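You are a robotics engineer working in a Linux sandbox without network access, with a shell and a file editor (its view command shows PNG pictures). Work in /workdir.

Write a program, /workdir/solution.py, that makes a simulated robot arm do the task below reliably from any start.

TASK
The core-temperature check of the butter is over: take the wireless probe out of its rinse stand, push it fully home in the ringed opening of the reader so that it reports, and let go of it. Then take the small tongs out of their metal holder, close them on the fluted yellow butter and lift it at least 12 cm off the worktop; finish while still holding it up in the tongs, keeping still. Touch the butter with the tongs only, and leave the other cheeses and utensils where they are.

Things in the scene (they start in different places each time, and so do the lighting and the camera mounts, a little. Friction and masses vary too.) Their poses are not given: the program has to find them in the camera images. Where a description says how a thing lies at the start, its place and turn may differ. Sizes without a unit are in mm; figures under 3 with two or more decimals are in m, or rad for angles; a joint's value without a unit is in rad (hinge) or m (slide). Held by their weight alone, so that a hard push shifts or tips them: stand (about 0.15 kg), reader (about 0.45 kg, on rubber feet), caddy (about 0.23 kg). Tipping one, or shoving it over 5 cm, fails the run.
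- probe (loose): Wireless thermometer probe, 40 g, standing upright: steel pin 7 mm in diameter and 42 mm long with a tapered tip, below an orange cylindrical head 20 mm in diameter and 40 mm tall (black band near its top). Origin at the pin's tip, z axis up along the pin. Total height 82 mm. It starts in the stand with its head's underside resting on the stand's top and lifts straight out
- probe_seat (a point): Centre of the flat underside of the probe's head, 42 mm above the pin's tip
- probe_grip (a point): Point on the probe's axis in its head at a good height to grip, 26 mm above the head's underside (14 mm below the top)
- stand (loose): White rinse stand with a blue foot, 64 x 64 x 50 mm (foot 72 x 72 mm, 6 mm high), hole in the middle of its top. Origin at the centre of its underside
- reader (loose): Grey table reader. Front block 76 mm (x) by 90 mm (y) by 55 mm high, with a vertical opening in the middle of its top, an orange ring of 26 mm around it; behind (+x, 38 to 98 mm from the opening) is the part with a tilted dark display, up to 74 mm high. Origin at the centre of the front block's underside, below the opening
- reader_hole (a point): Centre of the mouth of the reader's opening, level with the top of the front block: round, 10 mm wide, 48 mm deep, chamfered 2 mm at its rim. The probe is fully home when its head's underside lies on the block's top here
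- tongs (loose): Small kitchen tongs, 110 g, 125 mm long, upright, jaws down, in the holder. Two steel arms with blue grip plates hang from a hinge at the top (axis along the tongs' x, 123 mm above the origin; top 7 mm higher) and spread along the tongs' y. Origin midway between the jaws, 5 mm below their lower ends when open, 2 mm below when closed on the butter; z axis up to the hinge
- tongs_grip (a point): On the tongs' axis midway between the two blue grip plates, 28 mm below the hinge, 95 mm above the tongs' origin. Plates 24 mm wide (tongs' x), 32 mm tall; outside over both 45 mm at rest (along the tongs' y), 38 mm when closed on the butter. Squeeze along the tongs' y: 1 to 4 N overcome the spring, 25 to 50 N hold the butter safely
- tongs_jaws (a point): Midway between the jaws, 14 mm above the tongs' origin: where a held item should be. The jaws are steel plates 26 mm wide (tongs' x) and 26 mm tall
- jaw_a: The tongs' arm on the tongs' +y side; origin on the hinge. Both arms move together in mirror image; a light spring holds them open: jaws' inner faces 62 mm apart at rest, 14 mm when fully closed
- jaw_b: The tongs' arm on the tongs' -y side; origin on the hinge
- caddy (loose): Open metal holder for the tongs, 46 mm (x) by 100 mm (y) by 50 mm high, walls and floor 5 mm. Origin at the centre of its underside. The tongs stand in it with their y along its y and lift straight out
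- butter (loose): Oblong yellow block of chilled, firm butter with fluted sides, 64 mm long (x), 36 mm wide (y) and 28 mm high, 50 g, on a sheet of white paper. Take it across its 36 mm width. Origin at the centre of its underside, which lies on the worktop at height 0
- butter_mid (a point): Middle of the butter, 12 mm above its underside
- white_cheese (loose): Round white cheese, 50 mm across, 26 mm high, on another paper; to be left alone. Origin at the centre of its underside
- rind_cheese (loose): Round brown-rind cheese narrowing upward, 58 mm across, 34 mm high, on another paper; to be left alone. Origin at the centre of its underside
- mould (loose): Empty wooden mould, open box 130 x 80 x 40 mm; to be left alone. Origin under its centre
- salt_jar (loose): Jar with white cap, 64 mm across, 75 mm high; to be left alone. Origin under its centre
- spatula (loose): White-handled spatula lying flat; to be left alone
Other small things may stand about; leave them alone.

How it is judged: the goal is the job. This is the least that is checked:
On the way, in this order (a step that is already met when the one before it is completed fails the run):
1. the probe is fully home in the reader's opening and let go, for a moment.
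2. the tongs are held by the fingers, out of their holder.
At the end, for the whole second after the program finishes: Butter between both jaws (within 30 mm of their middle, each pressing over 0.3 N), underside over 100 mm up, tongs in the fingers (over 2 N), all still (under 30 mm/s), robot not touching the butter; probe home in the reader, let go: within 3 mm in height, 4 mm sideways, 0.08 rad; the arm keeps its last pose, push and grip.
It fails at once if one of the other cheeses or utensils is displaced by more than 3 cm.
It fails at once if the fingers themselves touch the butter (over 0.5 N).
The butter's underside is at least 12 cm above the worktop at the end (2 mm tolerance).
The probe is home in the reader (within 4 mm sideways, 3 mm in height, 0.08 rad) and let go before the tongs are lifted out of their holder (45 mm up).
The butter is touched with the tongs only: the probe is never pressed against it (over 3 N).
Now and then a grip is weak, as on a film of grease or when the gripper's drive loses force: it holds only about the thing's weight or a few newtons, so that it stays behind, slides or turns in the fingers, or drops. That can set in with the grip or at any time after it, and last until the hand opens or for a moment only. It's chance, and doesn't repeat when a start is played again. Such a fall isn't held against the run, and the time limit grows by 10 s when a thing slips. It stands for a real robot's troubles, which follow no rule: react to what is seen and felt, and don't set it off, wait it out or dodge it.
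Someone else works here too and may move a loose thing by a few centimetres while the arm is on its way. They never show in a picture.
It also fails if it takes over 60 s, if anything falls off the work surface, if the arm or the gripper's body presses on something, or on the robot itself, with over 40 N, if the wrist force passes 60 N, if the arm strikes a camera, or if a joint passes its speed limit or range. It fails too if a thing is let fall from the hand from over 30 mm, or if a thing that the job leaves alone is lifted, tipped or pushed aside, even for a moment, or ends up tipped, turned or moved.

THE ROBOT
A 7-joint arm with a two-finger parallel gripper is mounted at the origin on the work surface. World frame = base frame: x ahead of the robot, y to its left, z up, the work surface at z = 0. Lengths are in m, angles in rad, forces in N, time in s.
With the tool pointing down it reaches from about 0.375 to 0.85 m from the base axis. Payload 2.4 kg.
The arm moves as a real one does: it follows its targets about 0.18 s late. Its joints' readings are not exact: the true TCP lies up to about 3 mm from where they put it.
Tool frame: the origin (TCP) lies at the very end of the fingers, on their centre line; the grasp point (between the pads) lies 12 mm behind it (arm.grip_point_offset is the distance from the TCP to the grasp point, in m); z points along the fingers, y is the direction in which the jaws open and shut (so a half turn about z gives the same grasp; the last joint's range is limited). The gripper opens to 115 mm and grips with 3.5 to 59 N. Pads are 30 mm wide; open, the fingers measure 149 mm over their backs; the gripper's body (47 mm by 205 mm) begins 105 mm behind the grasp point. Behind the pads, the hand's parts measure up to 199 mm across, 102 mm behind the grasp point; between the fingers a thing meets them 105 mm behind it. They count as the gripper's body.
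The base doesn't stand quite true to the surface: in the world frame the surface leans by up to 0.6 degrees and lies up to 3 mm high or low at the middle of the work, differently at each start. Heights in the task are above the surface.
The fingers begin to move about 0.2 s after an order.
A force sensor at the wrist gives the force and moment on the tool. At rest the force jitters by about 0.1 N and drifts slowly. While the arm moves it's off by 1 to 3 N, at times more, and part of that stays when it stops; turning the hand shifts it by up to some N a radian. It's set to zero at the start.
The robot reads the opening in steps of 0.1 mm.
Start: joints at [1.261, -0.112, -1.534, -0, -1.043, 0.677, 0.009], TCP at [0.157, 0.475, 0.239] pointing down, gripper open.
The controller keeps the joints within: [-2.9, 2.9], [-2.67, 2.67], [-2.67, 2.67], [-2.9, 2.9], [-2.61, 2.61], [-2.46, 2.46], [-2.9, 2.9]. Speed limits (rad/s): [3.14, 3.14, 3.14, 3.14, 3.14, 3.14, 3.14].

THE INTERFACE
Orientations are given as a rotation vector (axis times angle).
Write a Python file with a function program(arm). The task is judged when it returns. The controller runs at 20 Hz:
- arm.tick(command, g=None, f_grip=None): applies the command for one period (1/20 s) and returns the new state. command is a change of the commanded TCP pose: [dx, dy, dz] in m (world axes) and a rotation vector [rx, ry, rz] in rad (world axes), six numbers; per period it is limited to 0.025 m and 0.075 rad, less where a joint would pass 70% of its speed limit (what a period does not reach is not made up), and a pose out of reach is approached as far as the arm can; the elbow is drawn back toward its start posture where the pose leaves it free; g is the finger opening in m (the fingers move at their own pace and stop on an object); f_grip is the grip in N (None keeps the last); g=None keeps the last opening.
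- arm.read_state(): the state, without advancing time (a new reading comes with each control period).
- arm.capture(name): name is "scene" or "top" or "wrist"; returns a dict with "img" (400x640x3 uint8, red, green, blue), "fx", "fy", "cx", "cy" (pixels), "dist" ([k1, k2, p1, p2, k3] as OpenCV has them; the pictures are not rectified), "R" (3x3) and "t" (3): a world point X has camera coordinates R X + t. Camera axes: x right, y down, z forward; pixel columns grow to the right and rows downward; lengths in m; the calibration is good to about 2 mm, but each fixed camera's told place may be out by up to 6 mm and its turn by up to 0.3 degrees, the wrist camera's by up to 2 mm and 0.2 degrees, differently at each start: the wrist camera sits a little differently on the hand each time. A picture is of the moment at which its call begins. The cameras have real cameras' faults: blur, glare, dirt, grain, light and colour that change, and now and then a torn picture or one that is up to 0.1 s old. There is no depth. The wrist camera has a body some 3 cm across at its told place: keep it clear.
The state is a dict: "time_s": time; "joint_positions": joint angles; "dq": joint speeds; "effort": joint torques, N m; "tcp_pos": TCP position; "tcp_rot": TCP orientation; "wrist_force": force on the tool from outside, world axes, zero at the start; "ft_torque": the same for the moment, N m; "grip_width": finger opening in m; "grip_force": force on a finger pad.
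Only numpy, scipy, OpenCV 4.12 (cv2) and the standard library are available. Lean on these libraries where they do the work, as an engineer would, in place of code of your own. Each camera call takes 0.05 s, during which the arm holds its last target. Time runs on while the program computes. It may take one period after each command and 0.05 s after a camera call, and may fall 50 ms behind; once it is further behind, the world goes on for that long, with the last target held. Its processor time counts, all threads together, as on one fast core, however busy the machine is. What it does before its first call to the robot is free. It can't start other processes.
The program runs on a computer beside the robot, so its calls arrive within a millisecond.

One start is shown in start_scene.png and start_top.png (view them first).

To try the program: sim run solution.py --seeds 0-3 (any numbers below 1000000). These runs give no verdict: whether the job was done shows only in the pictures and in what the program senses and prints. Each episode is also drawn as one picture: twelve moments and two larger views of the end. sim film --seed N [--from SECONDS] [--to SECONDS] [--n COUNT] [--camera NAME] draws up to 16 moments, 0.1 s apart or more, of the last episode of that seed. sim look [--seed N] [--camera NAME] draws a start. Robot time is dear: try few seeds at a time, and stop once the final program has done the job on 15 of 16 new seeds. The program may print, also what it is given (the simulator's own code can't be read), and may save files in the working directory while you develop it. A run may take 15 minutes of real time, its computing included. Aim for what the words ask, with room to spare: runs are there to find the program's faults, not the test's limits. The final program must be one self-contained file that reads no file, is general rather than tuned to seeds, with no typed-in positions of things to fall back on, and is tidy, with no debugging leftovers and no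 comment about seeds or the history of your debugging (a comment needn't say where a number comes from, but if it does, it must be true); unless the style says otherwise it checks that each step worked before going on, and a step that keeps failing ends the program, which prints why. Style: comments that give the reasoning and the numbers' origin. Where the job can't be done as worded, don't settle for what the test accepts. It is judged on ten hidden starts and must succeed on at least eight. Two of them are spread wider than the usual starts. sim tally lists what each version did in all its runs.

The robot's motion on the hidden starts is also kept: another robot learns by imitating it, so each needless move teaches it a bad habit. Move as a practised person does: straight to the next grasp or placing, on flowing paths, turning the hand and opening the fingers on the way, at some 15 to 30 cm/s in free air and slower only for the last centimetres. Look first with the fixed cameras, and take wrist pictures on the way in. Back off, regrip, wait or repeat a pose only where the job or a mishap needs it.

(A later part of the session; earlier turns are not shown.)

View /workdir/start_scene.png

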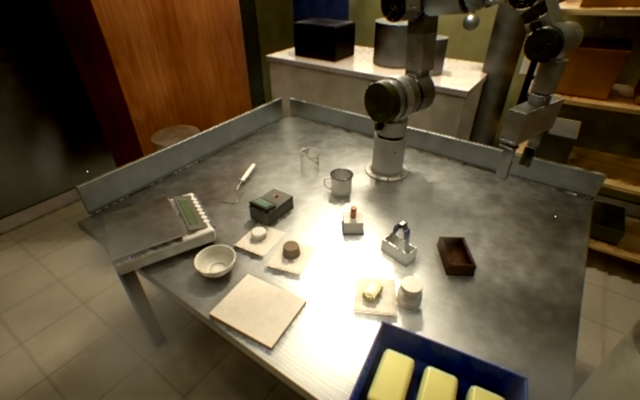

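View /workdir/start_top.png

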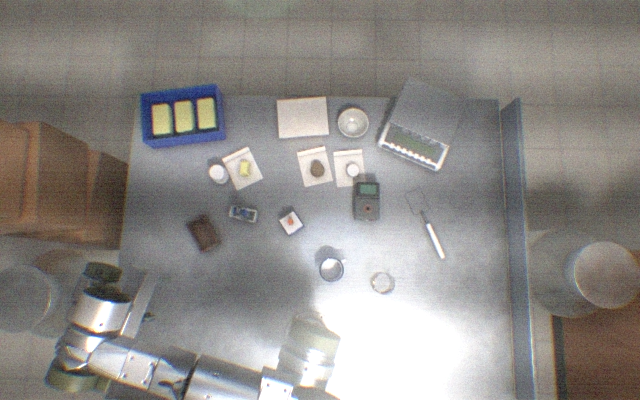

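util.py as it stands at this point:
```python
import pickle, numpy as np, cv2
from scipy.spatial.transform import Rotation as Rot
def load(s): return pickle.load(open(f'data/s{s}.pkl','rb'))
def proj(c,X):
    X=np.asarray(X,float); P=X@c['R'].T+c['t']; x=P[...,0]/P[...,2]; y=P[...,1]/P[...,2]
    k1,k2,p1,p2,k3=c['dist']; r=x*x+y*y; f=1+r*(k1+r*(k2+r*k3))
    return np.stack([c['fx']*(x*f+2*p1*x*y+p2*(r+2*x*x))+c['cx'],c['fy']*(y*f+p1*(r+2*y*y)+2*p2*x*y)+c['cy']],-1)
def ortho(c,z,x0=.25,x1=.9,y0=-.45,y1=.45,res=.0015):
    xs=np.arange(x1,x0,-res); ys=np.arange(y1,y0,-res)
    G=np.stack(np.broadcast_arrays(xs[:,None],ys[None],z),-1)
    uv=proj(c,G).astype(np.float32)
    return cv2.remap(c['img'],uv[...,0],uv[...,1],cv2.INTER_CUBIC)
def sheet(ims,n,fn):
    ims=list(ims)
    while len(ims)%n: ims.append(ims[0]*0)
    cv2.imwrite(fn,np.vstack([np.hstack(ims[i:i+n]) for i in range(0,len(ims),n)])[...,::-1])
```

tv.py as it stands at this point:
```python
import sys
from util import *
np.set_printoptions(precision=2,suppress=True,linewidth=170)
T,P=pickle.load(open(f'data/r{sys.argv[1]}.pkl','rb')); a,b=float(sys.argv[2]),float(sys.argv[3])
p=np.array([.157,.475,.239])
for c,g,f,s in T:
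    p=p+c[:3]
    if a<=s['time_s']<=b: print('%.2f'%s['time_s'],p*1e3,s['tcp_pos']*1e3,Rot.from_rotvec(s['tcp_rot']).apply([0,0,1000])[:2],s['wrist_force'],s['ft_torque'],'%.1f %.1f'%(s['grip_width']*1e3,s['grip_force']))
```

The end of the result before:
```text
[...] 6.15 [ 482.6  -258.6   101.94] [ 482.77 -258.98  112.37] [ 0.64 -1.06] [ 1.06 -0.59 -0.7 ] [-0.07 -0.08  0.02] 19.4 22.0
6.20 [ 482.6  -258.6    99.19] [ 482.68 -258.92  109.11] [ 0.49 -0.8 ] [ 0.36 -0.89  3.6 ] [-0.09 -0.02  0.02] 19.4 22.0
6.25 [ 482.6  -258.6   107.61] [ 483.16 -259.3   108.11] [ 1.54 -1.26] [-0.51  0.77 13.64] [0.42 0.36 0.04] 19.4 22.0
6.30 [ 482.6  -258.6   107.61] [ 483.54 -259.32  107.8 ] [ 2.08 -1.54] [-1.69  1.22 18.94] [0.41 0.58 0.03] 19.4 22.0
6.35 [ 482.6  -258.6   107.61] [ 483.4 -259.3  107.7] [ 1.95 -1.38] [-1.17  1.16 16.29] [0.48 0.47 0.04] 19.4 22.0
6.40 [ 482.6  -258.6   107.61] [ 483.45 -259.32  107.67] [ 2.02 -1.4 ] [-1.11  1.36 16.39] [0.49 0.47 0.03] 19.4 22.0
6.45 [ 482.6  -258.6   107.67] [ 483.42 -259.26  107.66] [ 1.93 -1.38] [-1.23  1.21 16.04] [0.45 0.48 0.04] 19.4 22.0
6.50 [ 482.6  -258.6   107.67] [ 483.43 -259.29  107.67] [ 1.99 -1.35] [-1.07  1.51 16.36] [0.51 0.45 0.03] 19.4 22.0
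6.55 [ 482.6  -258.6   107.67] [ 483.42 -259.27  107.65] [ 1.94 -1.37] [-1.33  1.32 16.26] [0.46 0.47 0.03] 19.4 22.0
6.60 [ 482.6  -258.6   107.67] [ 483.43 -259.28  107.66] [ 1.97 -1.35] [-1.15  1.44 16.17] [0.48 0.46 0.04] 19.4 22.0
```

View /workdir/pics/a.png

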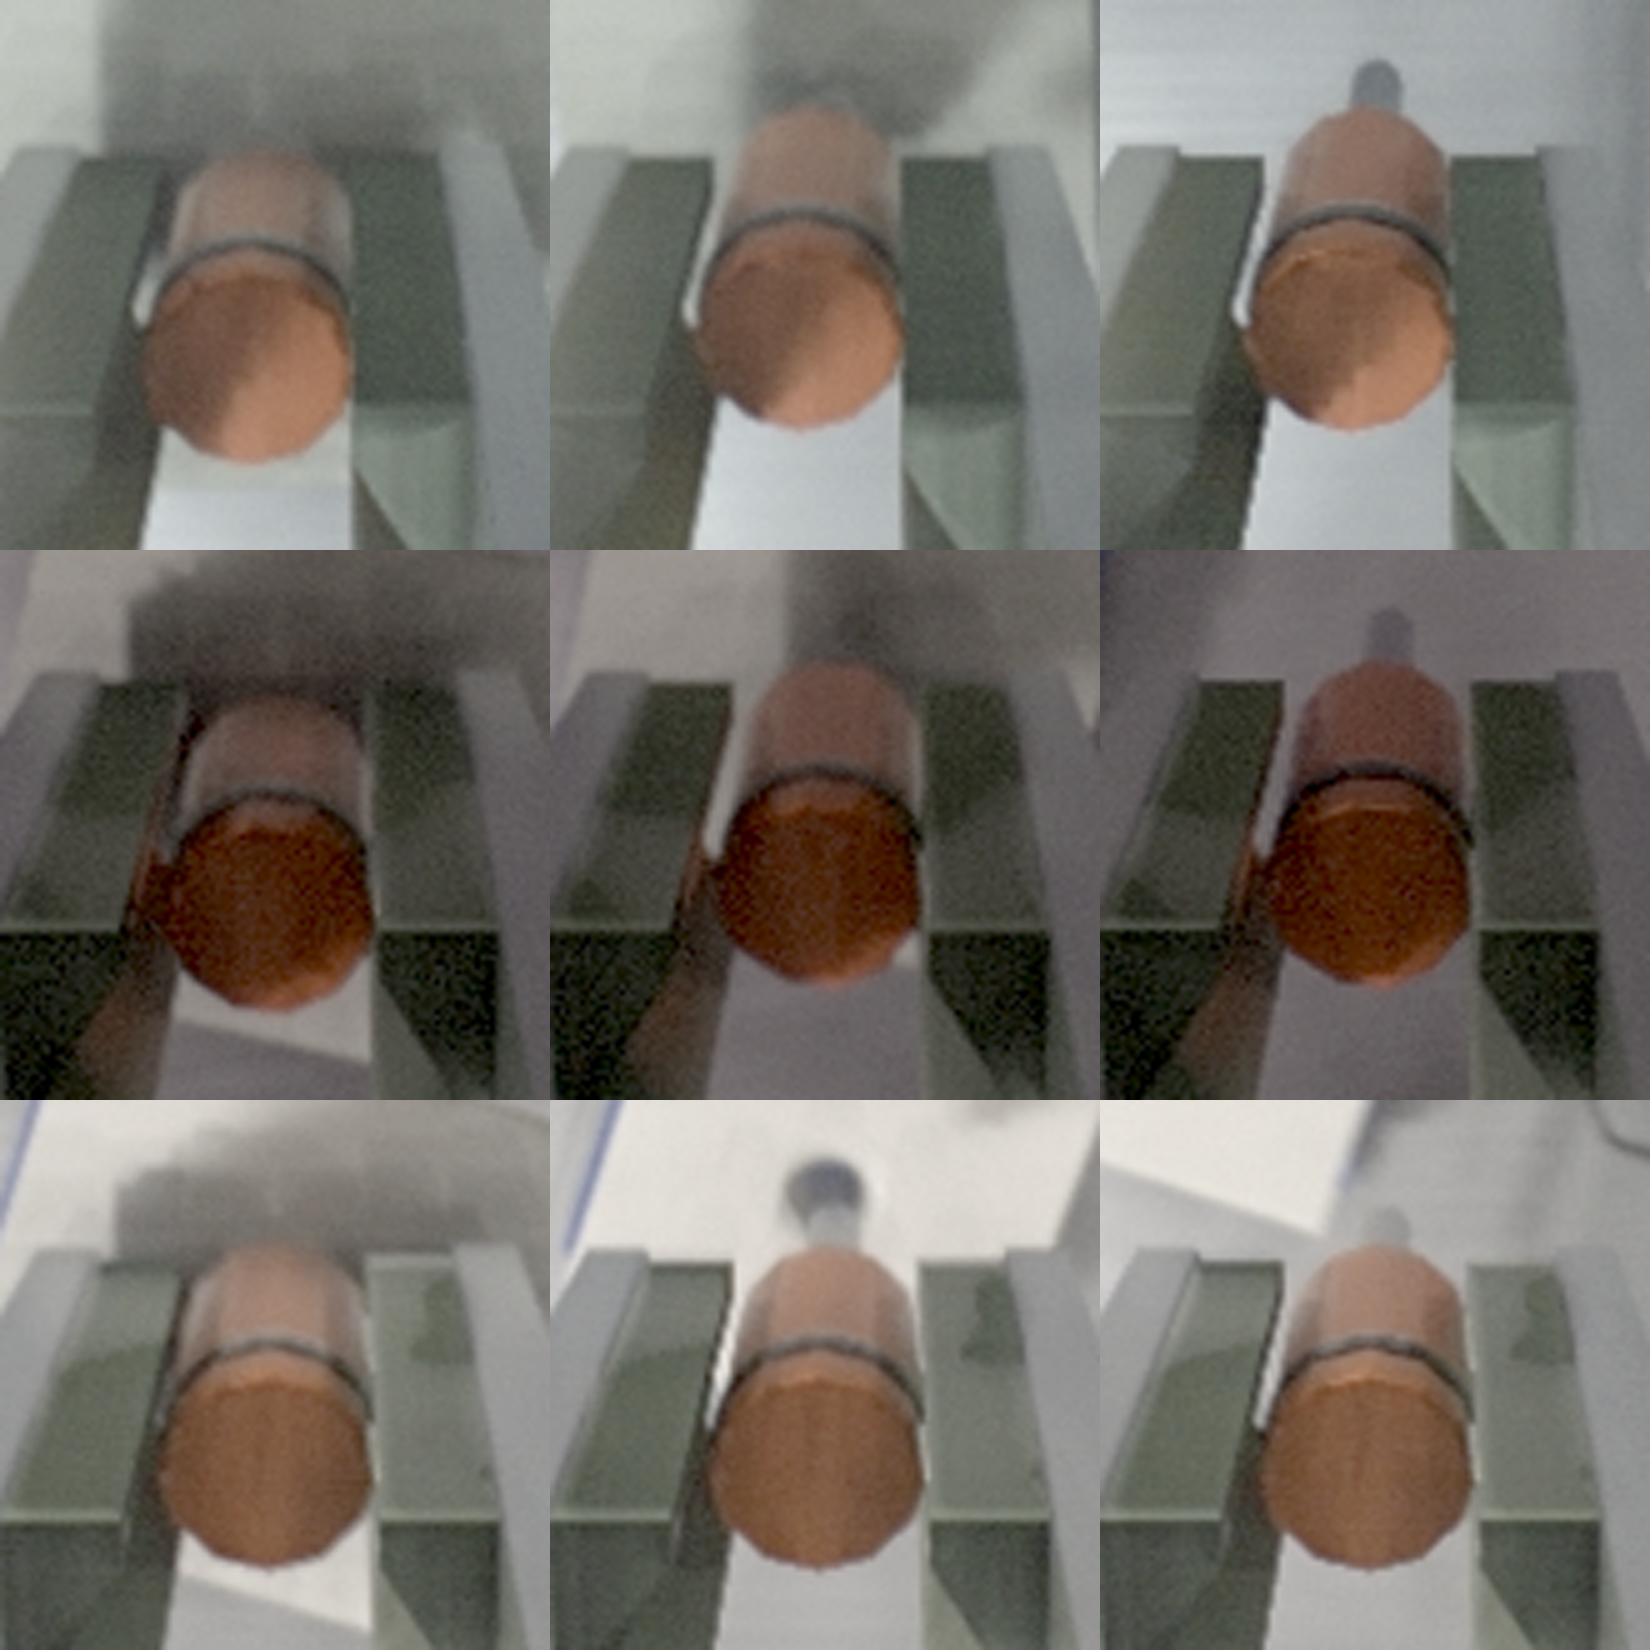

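```bash
cd /workdir; rm data/r9082.pkl; python3 -c "
from util import *
import glob
for f in glob.glob('data/r*.pkl'):
  T,P=pickle.load(open(f,'rb')); print(f,' '.join('%.0f'%s['grip_force'] for c,g,ff,s in T if g==0))
"; python3 tv.py 8867 4.0 4.7;  python3 tv.py 4450 5.5 6.2; python3 tv.py 4450 21.2 21.9; python3 tv.py 8867 12.6 13.2; sim tally
```

```text
data/r0861.pkl 0 0 0 0 0 0 0 0 0 30 30 30 30 30 30 30 30 30 30 30 30 30 30 30 30 30 30 30 30 30 30 30 30 30 30 30 30 30 30 30 30 30 30 30 30 30 30 30 30 30 30 30 30 30 30 30 30 30 30 30 30 30 30 30 30 30 30 30 30 30 30 30 30 30 30 30 30 30 30 30 30 30 30 30 30 30 30 30 30 30 30 30 30 30 30 30 30 27 27 27 27 35 35 35 35 35 35 35 35 35 35 35 35 35 35 35 35 35 35 1 1 1 1 2 6 35 35 35 35 35 35 35 35 35 35 35 35 35 35 35 35 35 35 35 35 35 35 35 35 35 35 35 35 35 35 35 35 35 35 35 35 35 35 35 35 35 35 35 1 1 1 1 2 35 35 35 35 35 35 35 35 35 35 35 35 35 35 35 35 35 35 35 35 35 35 35 35 35 35 35 35 35 35 35 35 35 35 35 35 35 35
data/r8867.pkl 0 0 0 0 0 0 0 0 0 22 22 22 22 22 22 22 22 22 22 22 22 22 22 22 22 22 22 22 22 22 22 22 22 22 22 22 22 22 22 22 22 22 22 22 22 22 22 22 22 22 22 22 22 22 22 22 22 22 22 22 22 22 22 22 22 22 22 22 22 22 0 0 0 0 0 0 0 0 5 4 34 37 37 37 38 38 38 38 38 38 38 38 38 38 38 38 38 38 38 38 38 38 38 38 38 38 38 38 38 2 2 2 2 2 38 38 38 38 38 38 38 38 38 38 38 38 38 38 38 38 38 38 38 38 38 38 38 38 38 38
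data/r4514.pkl 0 0 0 0 0 0 0 0 0 22 22 12 3 3 22 22 22 22 22 22 22 22 22 22 22 22 22 22 22 22 22 22 22 22 22 22 22 22 22 22 22 22 22 22 22 22 22 22 22 22 22 0 0 0 0 0 0 0 0 0 3 35 38 38 38 38 38 38 38 38 38 38 38 38 38 38 38 38 38 38 38 38 38 38 38 38 38 38 38 38 38 38 38 38 38 38 38 38 38 38 1 1 1 1 2 38 38 38 38 38 38 38 38 38 38 38 38 38 38 38 38 38 38 38 38 38 38 38 38 38 38
data/r7342.pkl 0 0 0 0 0 0 0 0 0 22 22 22 12 3 22 22 22 22 22 22 22 22 22 22 22 22 22 22 22 22 22 22 22 22 22 22 22 22 22 22 22 22 22 22 0 0 0 0 0 0 0 0 6 3 38 37 37 37 38 38 38 38 38 38 38 38 38 38 38 38 38 38 38 38 38 38 38 38 38 38 38 38 38 38 38 38 38 2 2 2 2 2 38 38 38 38 38 38 38 38 38 38 38 38 38 38 38 38 38 38 38 38 38 38 38 38 38 38
data/r4450.pkl 0 0 0 0 0 0 0 0 0 30 30 30 30 30 30 30 30 30 30 30 30 30 30 30 30 30 30 30 30 30 30 30 30 30 30 30 30 30 30 30 30 30 30 30 30 30 30 30 30 30 30 30 30 30 30 30 30 30 30 30 30 30 30 30 30 30 30 30 30 30 30 30 30 30 30 30 30 30 30 30 30 30 30 30 22 22 22 22 35 35 35 35 35 35 35 35 35 35 35 35 35 35 35 35 35 35 1 1 1 1 2 4 36 35 35 35 35 35 35 35 35 35 35 35 35 35 35 35 35 35 35 35 35 35 35 35 35 35 35 35 35 35 35 35 35 35 35 35 35 35 35 35 35 35 35 35 35 35 35 35 35 35 35 1 1 1 1 2 35 35 35 35 35 35 35 35 35 35 35 35 35 35 35 35 35 35 35 35 35 35 35 35 35 35 35 35 35 35 35 35 35 35 35 35 35 35
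4.00 [435.3 -58.8  61. ] [435.51 -59.07  61.27] [ 1.08 -0.16] [-0.65 -0.29 -0.22] [-0.03  0.01  0.01] 22.3 0.0
4.05 [435.3 -58.8  61. ] [435.53 -59.08  61.24] [ 1.12 -0.17] [-0.74 -0.52 -0.16] [-0.01  0.04  0.01] 19.4 22.0
4.10 [435.3 -58.8  63.5] [435.54 -59.1   61.23] [ 1.17 -0.2 ] [-0.8  -0.56  0.84] [-0.01  0.05  0.01] 19.4 22.0
4.20 [435.3 -58.8  76. ] [435.55 -59.09  61.22] [ 1.19 -0.18] [-0.91 -0.51  1.05] [-0.01  0.05  0.02] 19.4 22.0
4.25 [435.3 -58.8  86. ] [435.53 -59.09  61.24] [ 1.18 -0.19] [-0.35 -0.63 -0.27] [-0.05 -0.04  0.01] 19.4 22.0
4.30 [435.3 -58.8  96. ] [433.37 -58.69  62.55] [-3.89  0.81] [ 0.83 -0.45 -4.07] [-0.08 -0.31 -0.01] 19.4 22.0
4.35 [435.3 -58.8 106. ] [430.11 -58.32  68.53] [-11.81   1.72] [-2.93 -0.1  -3.44] [-0.01  0.2   0.01] 19.4 22.0
4.40 [435.3 -58.8 116. ] [431.1  -58.45  78.4 ] [-10.08   1.39] [-2.13 -0.24 -2.05] [-0.01  0.1   0.  ] 19.4 22.0
4.50 [438.21 -65.51 134.32] [436.19 -59.21 100.64] [ 1.65 -0.37] [-1.75  0.36  1.36] [-0.04  0.04  0.  ] 19.4 22.0
4.55 [441.11 -72.2  142.58] [437.54 -59.46 109.53] [4.38 0.05] [ 0.49  1.   -1.11] [ 0.09 -0.12  0.  ] 19.4 22.0
4.60 [444.92 -81.01 149.87] [436.49 -61.7  118.28] [-0.48  0.61] [-1.88  0.68 -1.5 ] [0.08 0.16 0.01] 19.4 22.0
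4.65 [449.16 -90.8  156.18] [438.37 -66.2  128.26] [0.03 0.35] [-1.5  -0.08 -0.75] [0.05 0.12 0.  ] 19.4 22.0
4.70 [ 453.57 -100.97  161.73] [442.53 -72.34 138.86] [ 5.34 -0.47] [-1.33  0.08  0.31] [0.06 0.08 0.  ] 19.4 22.0
5.50 [ 495.65 -107.     61.04] [ 495.45 -107.21   60.61] [0.23 0.03] [ 1.22 -1.74 -0.45] [-0.11 -0.04  0.02] 19.3 30.0
5.55 [ 495.65 -107.     61.04] [ 495.45 -107.21   60.61] [0.22 0.03] [ 1.39 -1.79 -0.03] [-0.08 -0.04  0.02] 19.3 30.0
5.65 [ 495.65 -107.     68.54] [ 495.44 -107.22   60.61] [0.2  0.04] [ 1.23 -1.62 -0.14] [-0.08 -0.04  0.02] 19.3 30.0
5.70 [ 495.65 -107.     76.04] [ 495.44 -107.21   60.61] [0.21 0.03] [ 1.18 -1.58 -0.27] [-0.1  -0.04  0.02] 19.3 30.0
5.75 [ 495.65 -107.     86.04] [ 495.36 -107.18   60.66] [0.02 0.11] [ 2.4  -2.08 -1.42] [-0.12 -0.15  0.02] 19.3 30.0
5.80 [ 495.65 -107.     96.04] [ 492.96 -106.59   62.35] [-5.71  1.6 ] [ 2.41 -1.75 -3.38] [-0.1  -0.2   0.01] 19.3 30.0
5.85 [ 495.65 -107.    106.04] [ 490.36 -106.1    68.48] [-12.08   2.81] [ 0.01 -1.6  -3.16] [-0.05  0.11  0.01] 19.3 30.0
5.90 [ 495.65 -107.    116.04] [ 491.54 -106.33   78.33] [-9.84  2.27] [ 0.68 -2.42 -1.15] [-0.07  0.04  0.02] 19.3 30.0
5.95 [ 495.65 -107.    126.04] [ 494.2  -106.91   89.79] [-3.95  0.96] [ 2.17 -1.53 -0.35] [-0.06  0.01  0.01] 19.3 30.0
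6.00 [ 494.47 -109.06  135.25] [ 495.88 -107.29  101.19] [0.08 0.07] [ 2.41 -1.22  0.03] [-0.08 -0.07  0.02] 19.3 30.0
6.05 [ 492.11 -113.17  143.67] [ 496.7  -107.48  111.98] [ 2.42 -0.26] [ 1.95 -1.4  -0.26] [-0.06 -0.09  0.02] 19.3 30.0
6.10 [ 488.56 -119.34  151.31] [ 496.34 -108.2   122.04] [ 3.09 -0.16] [ 2.15 -0.34 -0.03] [-0.   -0.09  0.02] 19.3 30.0
6.20 [ 476.21 -135.5   164.11] [ 493.07 -114.16  139.56] [ 3.34 -0.97] [ 0.86 -2.17  0.57] [-0.14  0.01  0.02] 19.3 30.0
21.20 [463.75 229.    83.01] [463.41 228.17  82.58] [0.09 0.31] [ 1.57 -2.    0.05] [-0.11 -0.07  0.03] 31.6 34.8
21.30 [463.75 229.    90.51] [463.39 228.17  82.58] [0.08 0.31] [ 1.62 -1.94 -0.01] [-0.11 -0.05  0.03] 31.6 34.8
21.35 [463.75 229.    94.55] [463.4  228.17  82.58] [0.08 0.31] [ 1.55 -2.21 -0.04] [-0.11 -0.06  0.02] 31.6 34.8
21.40 [463.75 229.    97.36] [463.37 228.17  82.59] [0.01 0.3 ] [ 1.89 -1.84 -0.4 ] [-0.09 -0.1   0.03] 31.6 34.8
21.45 [463.75 229.    99.05] [462.24 227.68  83.18] [-3.03 -1.02] [ 1.97 -1.81 -2.61] [-0.05 -0.09  0.02] 31.6 34.8
21.50 [463.75 229.    99.81] [460.4  226.69  85.71] [-7.48 -3.36] [ 0.25 -2.77 -2.75] [-0.19  0.09  0.02] 31.6 34.8
21.55 [463.75 229.    99.99] [461.16 227.07  89.7 ] [-5.76 -2.58] [ 0.21 -1.96 -1.26] [-0.14  0.02  0.02] 31.6 34.8
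21.60 [463.75 229.    99.99] [463.17 228.08  93.52] [-1.02 -0.26] [ 2.08 -1.77 -0.69] [-0.07 -0.09  0.02] 31.6 34.8
21.65 [463.75 229.    99.99] [464.14 228.52  96.14] [1.33 0.88] [ 1.89 -1.45 -0.72] [-0.09 -0.09  0.03] 31.6 34.8
21.70 [463.75 229.    99.99] [463.9  228.43  97.41] [0.94 0.74] [ 1.35 -2.21 -1.1 ] [-0.1  -0.04  0.03] 31.6 34.8
21.75 [463.75 229.    99.99] [463.3  228.16  97.84] [-0.3   0.18] [ 1.31 -1.63 -1.51] [-0.09 -0.03  0.02] 31.6 34.8
21.80 [463.75 229.    99.99] [462.98 227.97  98.05] [-1.   -0.18] [ 1.47 -2.11 -1.52] [-0.11 -0.02  0.02] 31.6 34.8
21.85 [463.75 229.    99.99] [462.96 227.97  98.3 ] [-0.99 -0.17] [ 1.68 -2.1  -1.3 ] [-0.1  -0.03  0.02] 31.6 34.8
12.60 [451.  339.4  83. ] [451.56 339.82  83.62] [2.07 1.41] [-0.32 -0.67  0.08] [-0.02 -0.05  0.01] 32.3 34.0
12.65 [451.  339.4  85.5] [451.47 339.75  83.52] [1.82 1.19] [-0.41 -0.65  0.95] [-0.07  0.01  0.01] 31.7 37.5
12.75 [451.  339.4  98. ] [451.45 339.74  83.48] [1.8 1.2] [-0.29 -0.56  2.36] [-0.04 -0.04 -0.  ] 31.7 37.5
12.80 [451.  339.4 108. ] [451.45 339.75  83.49] [1.8  1.19] [ 0.02 -0.35  1.84] [-0.04 -0.05  0.01] 31.7 37.5
12.85 [451.  339.4 118. ] [449.84 338.76  84.13] [-2.46 -1.53] [ 0.78  1.53 -3.07] [ 0.12 -0.13  0.01] 31.6 37.6
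12.90 [451.  339.4 128. ] [446.11 335.84  88.33] [-11.63  -8.58] [-2.55 -1.46 -5.03] [-0.16 -0.02 -0.  ] 31.6 37.9
12.95 [451.  339.4 138. ] [446.16 335.81  97.63] [-12.02  -8.89] [-1.65 -1.78 -2.96] [-0.11  0.17  0.  ] 31.6 37.6
13.00 [451.  339.4 148. ] [448.88 337.98 109.81] [-5.55 -4.16] [-0.52 -0.51 -2.03] [0.   0.   0.01] 31.6 37.7
13.10 [457.15 335.45 166.31] [452.45 340.42 133.43] [3.41 2.29] [ 0.2  -0.14  0.02] [-0.05 -0.    0.01] 31.6 37.7
13.15 [463.25 331.54 174.39] [452.46 340.7  142.12] [3.43 2.66] [ 0.59 -0.04 -0.98] [ 0.03 -0.04  0.  ] 31.6 37.7
13.20 [471.22 326.43 181.33] [451.6  339.67 150.3 ] [-1.55  0.14] [-2.46  0.42 -2.84] [0.08 0.27 0.01] 31.6 37.6
version 1, grab.py: 12 runs, on seeds 0-11; peak wrist force 1 N, highest fall 0 mm, largest shift of a thing to be left alone 0 mm
version 2, tour.py: 3 runs, on seeds 3,8,11; peak wrist force 3 N, highest fall 0 mm, largest shift of a thing to be left alone 0 mm
version 3, dev.py: 2 runs, on seeds 0,3; peak wrist force 31 N, highest fall 0 mm, largest shift of a thing to be left alone 2 mm
version 4, dev.py: 4 runs, on seeds 1-2,4-5; peak wrist force 22 N, highest fall 25 mm, largest shift of a thing to be left alone 6 mm
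The program as it stands hasn't run.
```

```bash
cd /workdir; cat p1.py p2.py > lib.py; cat > t1.py <<'E'
from util import *
from lib import *
import time
np.set_printoptions(precision=1,suppress=True)
ims=[]
for r in ('7342','4514','4450','8867','0861'):
  T,P=pickle.load(open(f'data/r{r}.pkl','rb')); print(r)
  W=[p for p in P if p[0]=='wrist']
  for n,c,s in [p for p in W if abs(p[2]['grip_width']-.0194)<.001][:12:2]:
    R=Rot.from_rotvec(s['tcp_rot']); pic=Picture(c); yaw=bearing(np.cross(R.apply([0,1,0]),UP)); res=[]; t=time.time()
    for dz in (-6,-3,0,3,6,9):
      for a in np.arange(-6,6.1,1):
        Q=Rot.from_euler('y',a,degrees=True); m=PROBE._replace(parts=[(Q.apply(p),w) for p,w in PROBE.parts])
        near=s['tcp_pos']+R.apply([0,0,-.029+dz*MM]); f=match(pic,m,near,.008,.0004,[yaw])
        loc=Rot.from_euler('z',-yaw).apply(f.pos-near)/MM; res.append((f.score,dz,a,loc[0],loc[0]+Q.apply([0,0,-82])[0]))
    print('  %.2f'%s['time_s'],'best %.3f dz%d a%d top %.1f tip %.1f'%max(res),'| dz0 %.3f dz%d a%d top %.1f tip %.1f'%max(x for x in res if x[1]==0),'%.1fms'%((time.time()-t)/len(res)*1e3))
  a=[p for p in W if p[2]['grip_width']>.068 and p[2]['tcp_pos'][2]>.13][-1]; b=[p for p in W if .031<p[2]['grip_width']<.033][3]; d=[p for p in W if .0425<p[2]['grip_width']<.0445][-1]; e=[p for p in W if abs(p[2]['grip_width']-.0194)<.001][4]
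  for (n,c,s),k in ((a,0),(b,1),(d,1),(e,2)):
    R=Rot.from_rotvec(s['tcp_rot']); pic=Picture(c); yaw=bearing(np.cross(R.apply([0,1,0]),UP))
    near=s['tcp_pos']+[0,0,.028] if k else np.r_[s['tcp_pos'][:2],.111]; m=tongs_model(min(45,s['grip_width']/MM)) if k<2 else PROBE
    Z=Rot.from_euler('z',yaw)
    ims+=[pic.tint(m.colour,near-[.035,.035,0],.00035,(201,201))*500,silhouette([(Z.apply(p),w) for p,w in m.parts],pic.eye-near,.00035,100)*200]
sheet([np.dstack([np.clip(i,0,255).astype(np.uint8)]*3) for i in ims],8,'pics/a.png')
E
python3 t1.py
```

View /workdir/pics/a.png

```text
7342
  4.30 best 0.930 dz9 a-1 top -4.0 tip -2.6 | dz0 0.925 dz0 a3 top 0.8 tip -3.5 5.3ms
  4.75 best 0.928 dz9 a-2 top -0.4 tip 2.5 | dz0 0.913 dz0 a3 top 4.4 tip 0.1 5.5ms
  5.05 best 0.939 dz9 a-2 top -0.4 tip 2.5 | dz0 0.925 dz0 a3 top 4.4 tip 0.1 5.5ms
  5.35 best 0.949 dz9 a-3 top -0.4 tip 3.9 | dz0 0.938 dz0 a2 top 4.0 tip 1.1 5.6ms
  5.65 best 0.913 dz9 a-3 top -0.4 tip 3.9 | dz0 0.897 dz0 a1 top 4.0 tip 2.6 5.7ms
  5.95 best 0.903 dz9 a-5 top -0.8 tip 6.3 | dz0 0.884 dz0 a0 top 4.0 tip 4.0 5.8ms
4514
  3.80 best 0.899 dz6 a0 top -2.0 tip -2.0 | dz0 0.895 dz0 a3 top 1.2 tip -3.0 5.2ms
  4.40 best 0.919 dz9 a-2 top -0.8 tip 2.1 | dz0 0.909 dz0 a3 top 3.7 tip -0.6 5.2ms
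  4.85 best 0.925 dz9 a-3 top -1.2 tip 3.0 | dz0 0.913 dz0 a2 top 3.7 tip 0.8 5.2ms
  5.15 best 0.925 dz9 a-3 top -1.2 tip 3.0 | dz0 0.916 dz0 a2 top 3.7 tip 0.8 5.8ms
  5.45 best 0.925 dz9 a-3 top -1.2 tip 3.0 | dz0 0.919 dz0 a2 top 3.7 tip 0.8 5.9ms
  5.75 best 0.899 dz9 a-4 top -1.2 tip 4.5 | dz0 0.884 dz0 a2 top 3.7 tip 0.8 6.2ms
4450
  5.55 best 0.939 dz6 a-2 top -2.8 tip 0.1 | dz0 0.935 dz0 a1 top 0.4 tip -1.0 6.3ms
  6.25 best 0.944 dz9 a-3 top -4.4 tip -0.1 | dz0 0.941 dz0 a2 top 0.4 tip -2.5 6.1ms
  6.55 best 0.928 dz9 a-3 top -4.4 tip -0.1 | dz0 0.920 dz0 a1 top 0.4 tip -1.0 5.9ms
  6.85 best 0.926 dz9 a-4 top -4.8 tip 0.9 | dz0 0.912 dz0 a2 top 0.4 tip -2.5 5.9ms
  7.15 best 0.910 dz9 a-6 top -4.8 tip 3.8 | dz0 0.900 dz0 a-4 top 0.0 tip 5.7 5.9ms
8867
  4.10 best 0.901 dz9 a-2 top -3.4 tip -0.5 | dz0 0.888 dz0 a2 top 1.2 tip -1.7 6.3ms
  4.70 best 0.901 dz9 a-1 top -3.4 tip -1.9 | dz0 0.889 dz0 a3 top 1.2 tip -3.1 6.4ms
  5.15 best 0.908 dz9 a-1 top -3.4 tip -2.0 | dz0 0.896 dz0 a3 top 1.2 tip -3.1 6.1ms
  5.45 best 0.914 dz9 a0 top -3.4 tip -3.4 | dz0 0.902 dz0 a3 top 1.2 tip -3.1 5.8ms
  5.75 best 0.912 dz9 a-1 top -3.4 tip -2.0 | dz0 0.900 dz0 a3 top 1.2 tip -3.1 6.5ms
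  6.05 best 0.912 dz9 a-1 top -3.4 tip -2.0 | dz0 0.900 dz0 a3 top 1.2 tip -3.1 6.3ms
0861
  5.75 best 0.944 dz9 a-1 top -4.0 tip -2.6 | dz0 0.940 dz0 a3 top 0.8 tip -3.5 5.9ms
  7.15 best 0.942 dz9 a-2 top -4.0 tip -1.1 | dz0 0.937 dz0 a3 top 0.8 tip -3.5 5.3ms
  7.45 best 0.917 dz6 a-1 top -2.4 tip -1.0 | dz0 0.914 dz0 a2 top 0.8 tip -2.1 5.1ms
  7.75 best 0.921 dz9 a-3 top -4.4 tip -0.1 | dz0 0.910 dz0 a1 top 0.4 tip -1.0 5.6ms
```

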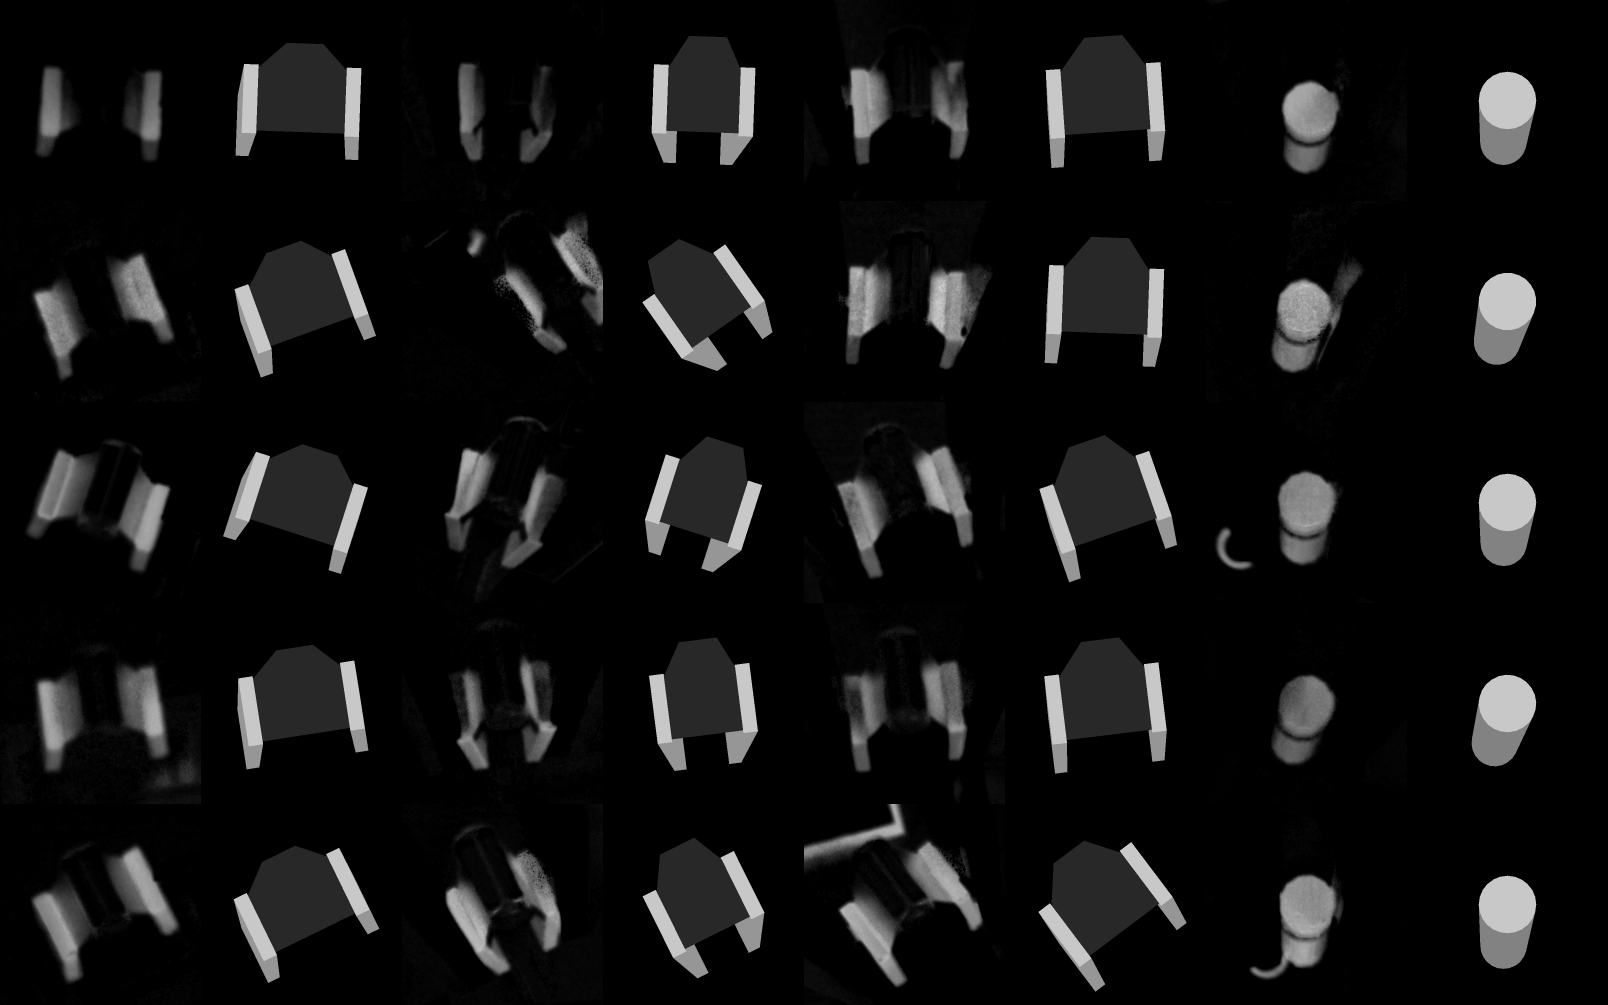

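```bash
cd /workdir; cat > t2.py <<'E'
from util import *
from lib import *
from scipy import ndimage
def edges(c,s,colour,half,pct):
    R=Rot.from_rotvec(s['tcp_rot']).as_matrix(); pic=Picture(c); pic.t=pic.R@s['tcp_pos']+pic.t; pic.R=pic.R@R
    cell=.0004; t=pic.tint(colour,np.array([-.045,-half,-.01]),cell,(225,int(2*half/cell)))
    p=np.percentile(cv2.blur(t,(5,1)),pct,axis=1); p=ndimage.grey_closing(p,9)
    level=np.percentile(p,75); lab,n=ndimage.label(p>max(.04,.3*level)); k=np.argmax(ndimage.sum(p,lab,range(1,n+1)))+1; r=np.flatnonzero(lab==k)
    g=ndimage.gaussian_filter1d(p,1.2,order=1); out=[]
    for i,sg in ((r[0],1),(r[-1],-1)):
        j=np.arange(max(i-5,0),min(i+6,225)); w=np.maximum(sg*g[j],0)**2; out.append(-45+.4*(j@w)/w.sum())
    return '%.1f/%.1f(%.2f)'%(*out,level)
for r in ('7342','4514','4450','8867','0861'):
  T,P=pickle.load(open(f'data/r{r}.pkl','rb')); print(r)
  W=[p for p in P if p[0]=='wrist']
  print(' P',*[edges(c,s,'orange',.004,50) for n,c,s in W if abs(s['grip_width']-.0194)<.001])
  print(' T',*['w%d:'%(s['grip_width']*1e3)+edges(c,s,'blue',s['grip_width']/2+.001,88) for n,c,s in W if .03<s['grip_width']<.046 and s['grip_force']>.5])
E
python3 t2.py
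```

```text
7342
 P -15.3/18.6(0.19) -19.9/14.7(0.20) -19.5/14.7(0.20) -19.4/14.7(0.21) -19.5/14.7(0.22) -19.6/14.8(0.23) -19.6/14.8(0.25) -19.7/14.8(0.25) -19.7/14.8(0.25) -19.9/14.8(0.25) -20.2/14.7(0.27)
 T w32:-15.3/21.8(0.15) w31:-15.3/21.8(0.14) w31:-15.3/21.8(0.14) w31:-15.4/21.8(0.15) w31:-15.1/21.8(0.16) w31:-15.0/21.8(0.17) w31:-15.0/21.9(0.18) w31:-15.1/21.8(0.22) w31:-15.1/21.8(0.22) w31:-14.9/21.8(0.24) w31:-14.8/21.8(0.24) w31:-15.1/21.8(0.24) w41:-15.1/21.3(0.27) w43:-15.2/21.1(0.27) w43:-15.2/21.1(0.27) w37:-15.2/21.6(0.28) w37:-15.2/21.5(0.28) w37:-15.0/21.6(0.28) w37:-15.0/21.6(0.28) w37:-14.9/21.6(0.28) w37:-14.8/21.6(0.28)
4514
 P -16.4/18.5(0.17) -19.5/15.5(0.20) -19.3/15.6(0.24) -19.4/15.6(0.25) -19.4/15.7(0.25) -19.4/15.7(0.25) -19.3/15.7(0.25) -19.5/15.7(0.26) -19.5/15.6(0.29) -19.4/15.6(0.30) -19.3/15.6(0.30) -19.6/15.6(0.30)
 T w31:-17.3/20.8(0.21) w31:-16.9/21.2(0.23) w31:-16.8/21.0(0.24) w31:-20.3/16.6(0.17) w31:-16.8/22.4(0.21) w31:-16.9/21.2(0.21) w31:-16.8/21.0(0.21) w31:-16.6/20.9(0.25) w31:-16.7/21.0(0.25) w31:-16.7/21.1(0.27) w31:-16.5/20.9(0.27) w31:-16.4/21.0(0.25) w31:-16.4/21.2(0.24) w31:-16.3/21.2(0.25) w34:-16.5/21.2(0.27) w42:-16.6/20.5(0.30) w43:-16.6/20.5(0.31) w43:-16.7/20.6(0.30) w37:-16.6/20.6(0.28) w37:-16.6/20.6(0.27) w37:-16.5/20.7(0.29) w37:-16.5/20.7(0.28) w37:-16.8/20.8(0.28) w37:-16.9/20.8(0.29)
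4450
 P -15.9/19.0(0.21) -15.6/19.2(0.23) -15.6/19.2(0.22) -15.7/19.2(0.23) -15.7/19.3(0.23) -15.9/19.2(0.27) -23.3/19.3(0.27) -18.8/19.2(0.27) -17.8/19.2(0.27)
 T w31:-14.5/23.9(0.23) w31:-14.7/23.9(0.23) w38:-15.2/23.3(0.28) w40:-15.2/23.2(0.28) w42:-15.2/23.2(0.27) w43:-15.2/23.2(0.24) w44:-15.2/23.2(0.25) w45:-15.3/23.1(0.24) w31:-15.0/23.7(0.24) w31:-14.7/24.0(0.23) w31:-14.7/23.9(0.24) w31:-14.9/23.9(0.24) w31:-14.8/24.1(0.24) w31:-15.0/24.2(0.24) w31:-14.9/24.0(0.24) w31:-14.9/24.4(0.25) w31:-14.9/24.2(0.24) w31:-14.9/24.0(0.24) w31:-14.9/24.2(0.24) w44:-15.3/23.3(0.29) w44:-15.4/23.2(0.29) w37:-15.2/23.5(0.26) w37:-15.3/23.6(0.27)
8867
 P -15.7/18.3(0.18) -15.7/18.5(0.18) -15.5/18.6(0.19) -9.6/19.9(0.13) -15.7/18.5(0.19) -15.6/18.6(0.19) -15.6/18.6(0.21) -15.6/18.6(0.23) -15.7/18.5(0.22) -15.7/18.6(0.22) -15.6/18.5(0.23) -22.7/18.5(0.23) -16.2/18.5(0.23)
 T w31:-15.9/22.1(0.22) w31:-15.9/22.1(0.22) w31:-12.3/22.7(0.20) w31:-15.9/21.9(0.21) w31:-15.8/22.1(0.21) w31:-15.9/22.2(0.21) w31:-4.8/32.7(0.15) w31:-15.8/22.0(0.20) w31:-15.7/22.1(0.19) w31:-15.6/22.2(0.19) w31:-15.6/22.3(0.19) w41:-15.8/21.7(0.22) w43:-15.8/21.7(0.22) w43:-15.8/21.7(0.22) w37:-15.7/21.8(0.21) w37:-15.8/21.8(0.21) w37:-15.8/21.8(0.21) w37:-15.9/21.9(0.21) w37:-16.0/21.9(0.21) w37:-16.0/21.9(0.21)
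0861
 P -15.4/19.0(0.26) -15.8/19.2(0.29) -15.8/19.2(0.29) -15.8/19.2(0.29) -15.9/19.2(0.29) -15.9/19.2(0.29) -20.7/19.3(0.29) -16.3/19.1(0.29)
 T w32:-15.7/22.2(0.32) w32:-15.6/22.2(0.32) w38:-15.7/22.1(0.30) w40:-15.7/22.0(0.29) w42:-15.7/22.0(0.29) w43:-15.7/22.0(0.29) w44:-15.7/22.0(0.29) w45:-15.7/21.9(0.29) w32:-15.6/22.1(0.31) w32:-15.6/22.3(0.30) w32:-15.6/22.2(0.31) w32:-15.5/22.0(0.31) w32:-15.5/22.0(0.31) w32:-15.5/22.0(0.32) w32:-15.5/22.1(0.32) w32:-15.4/27.8(0.32) w44:-15.6/35.9(0.31) w44:-15.8/21.8(0.32) w37:-15.4/21.7(0.34) w37:-15.5/22.0(0.33)
```

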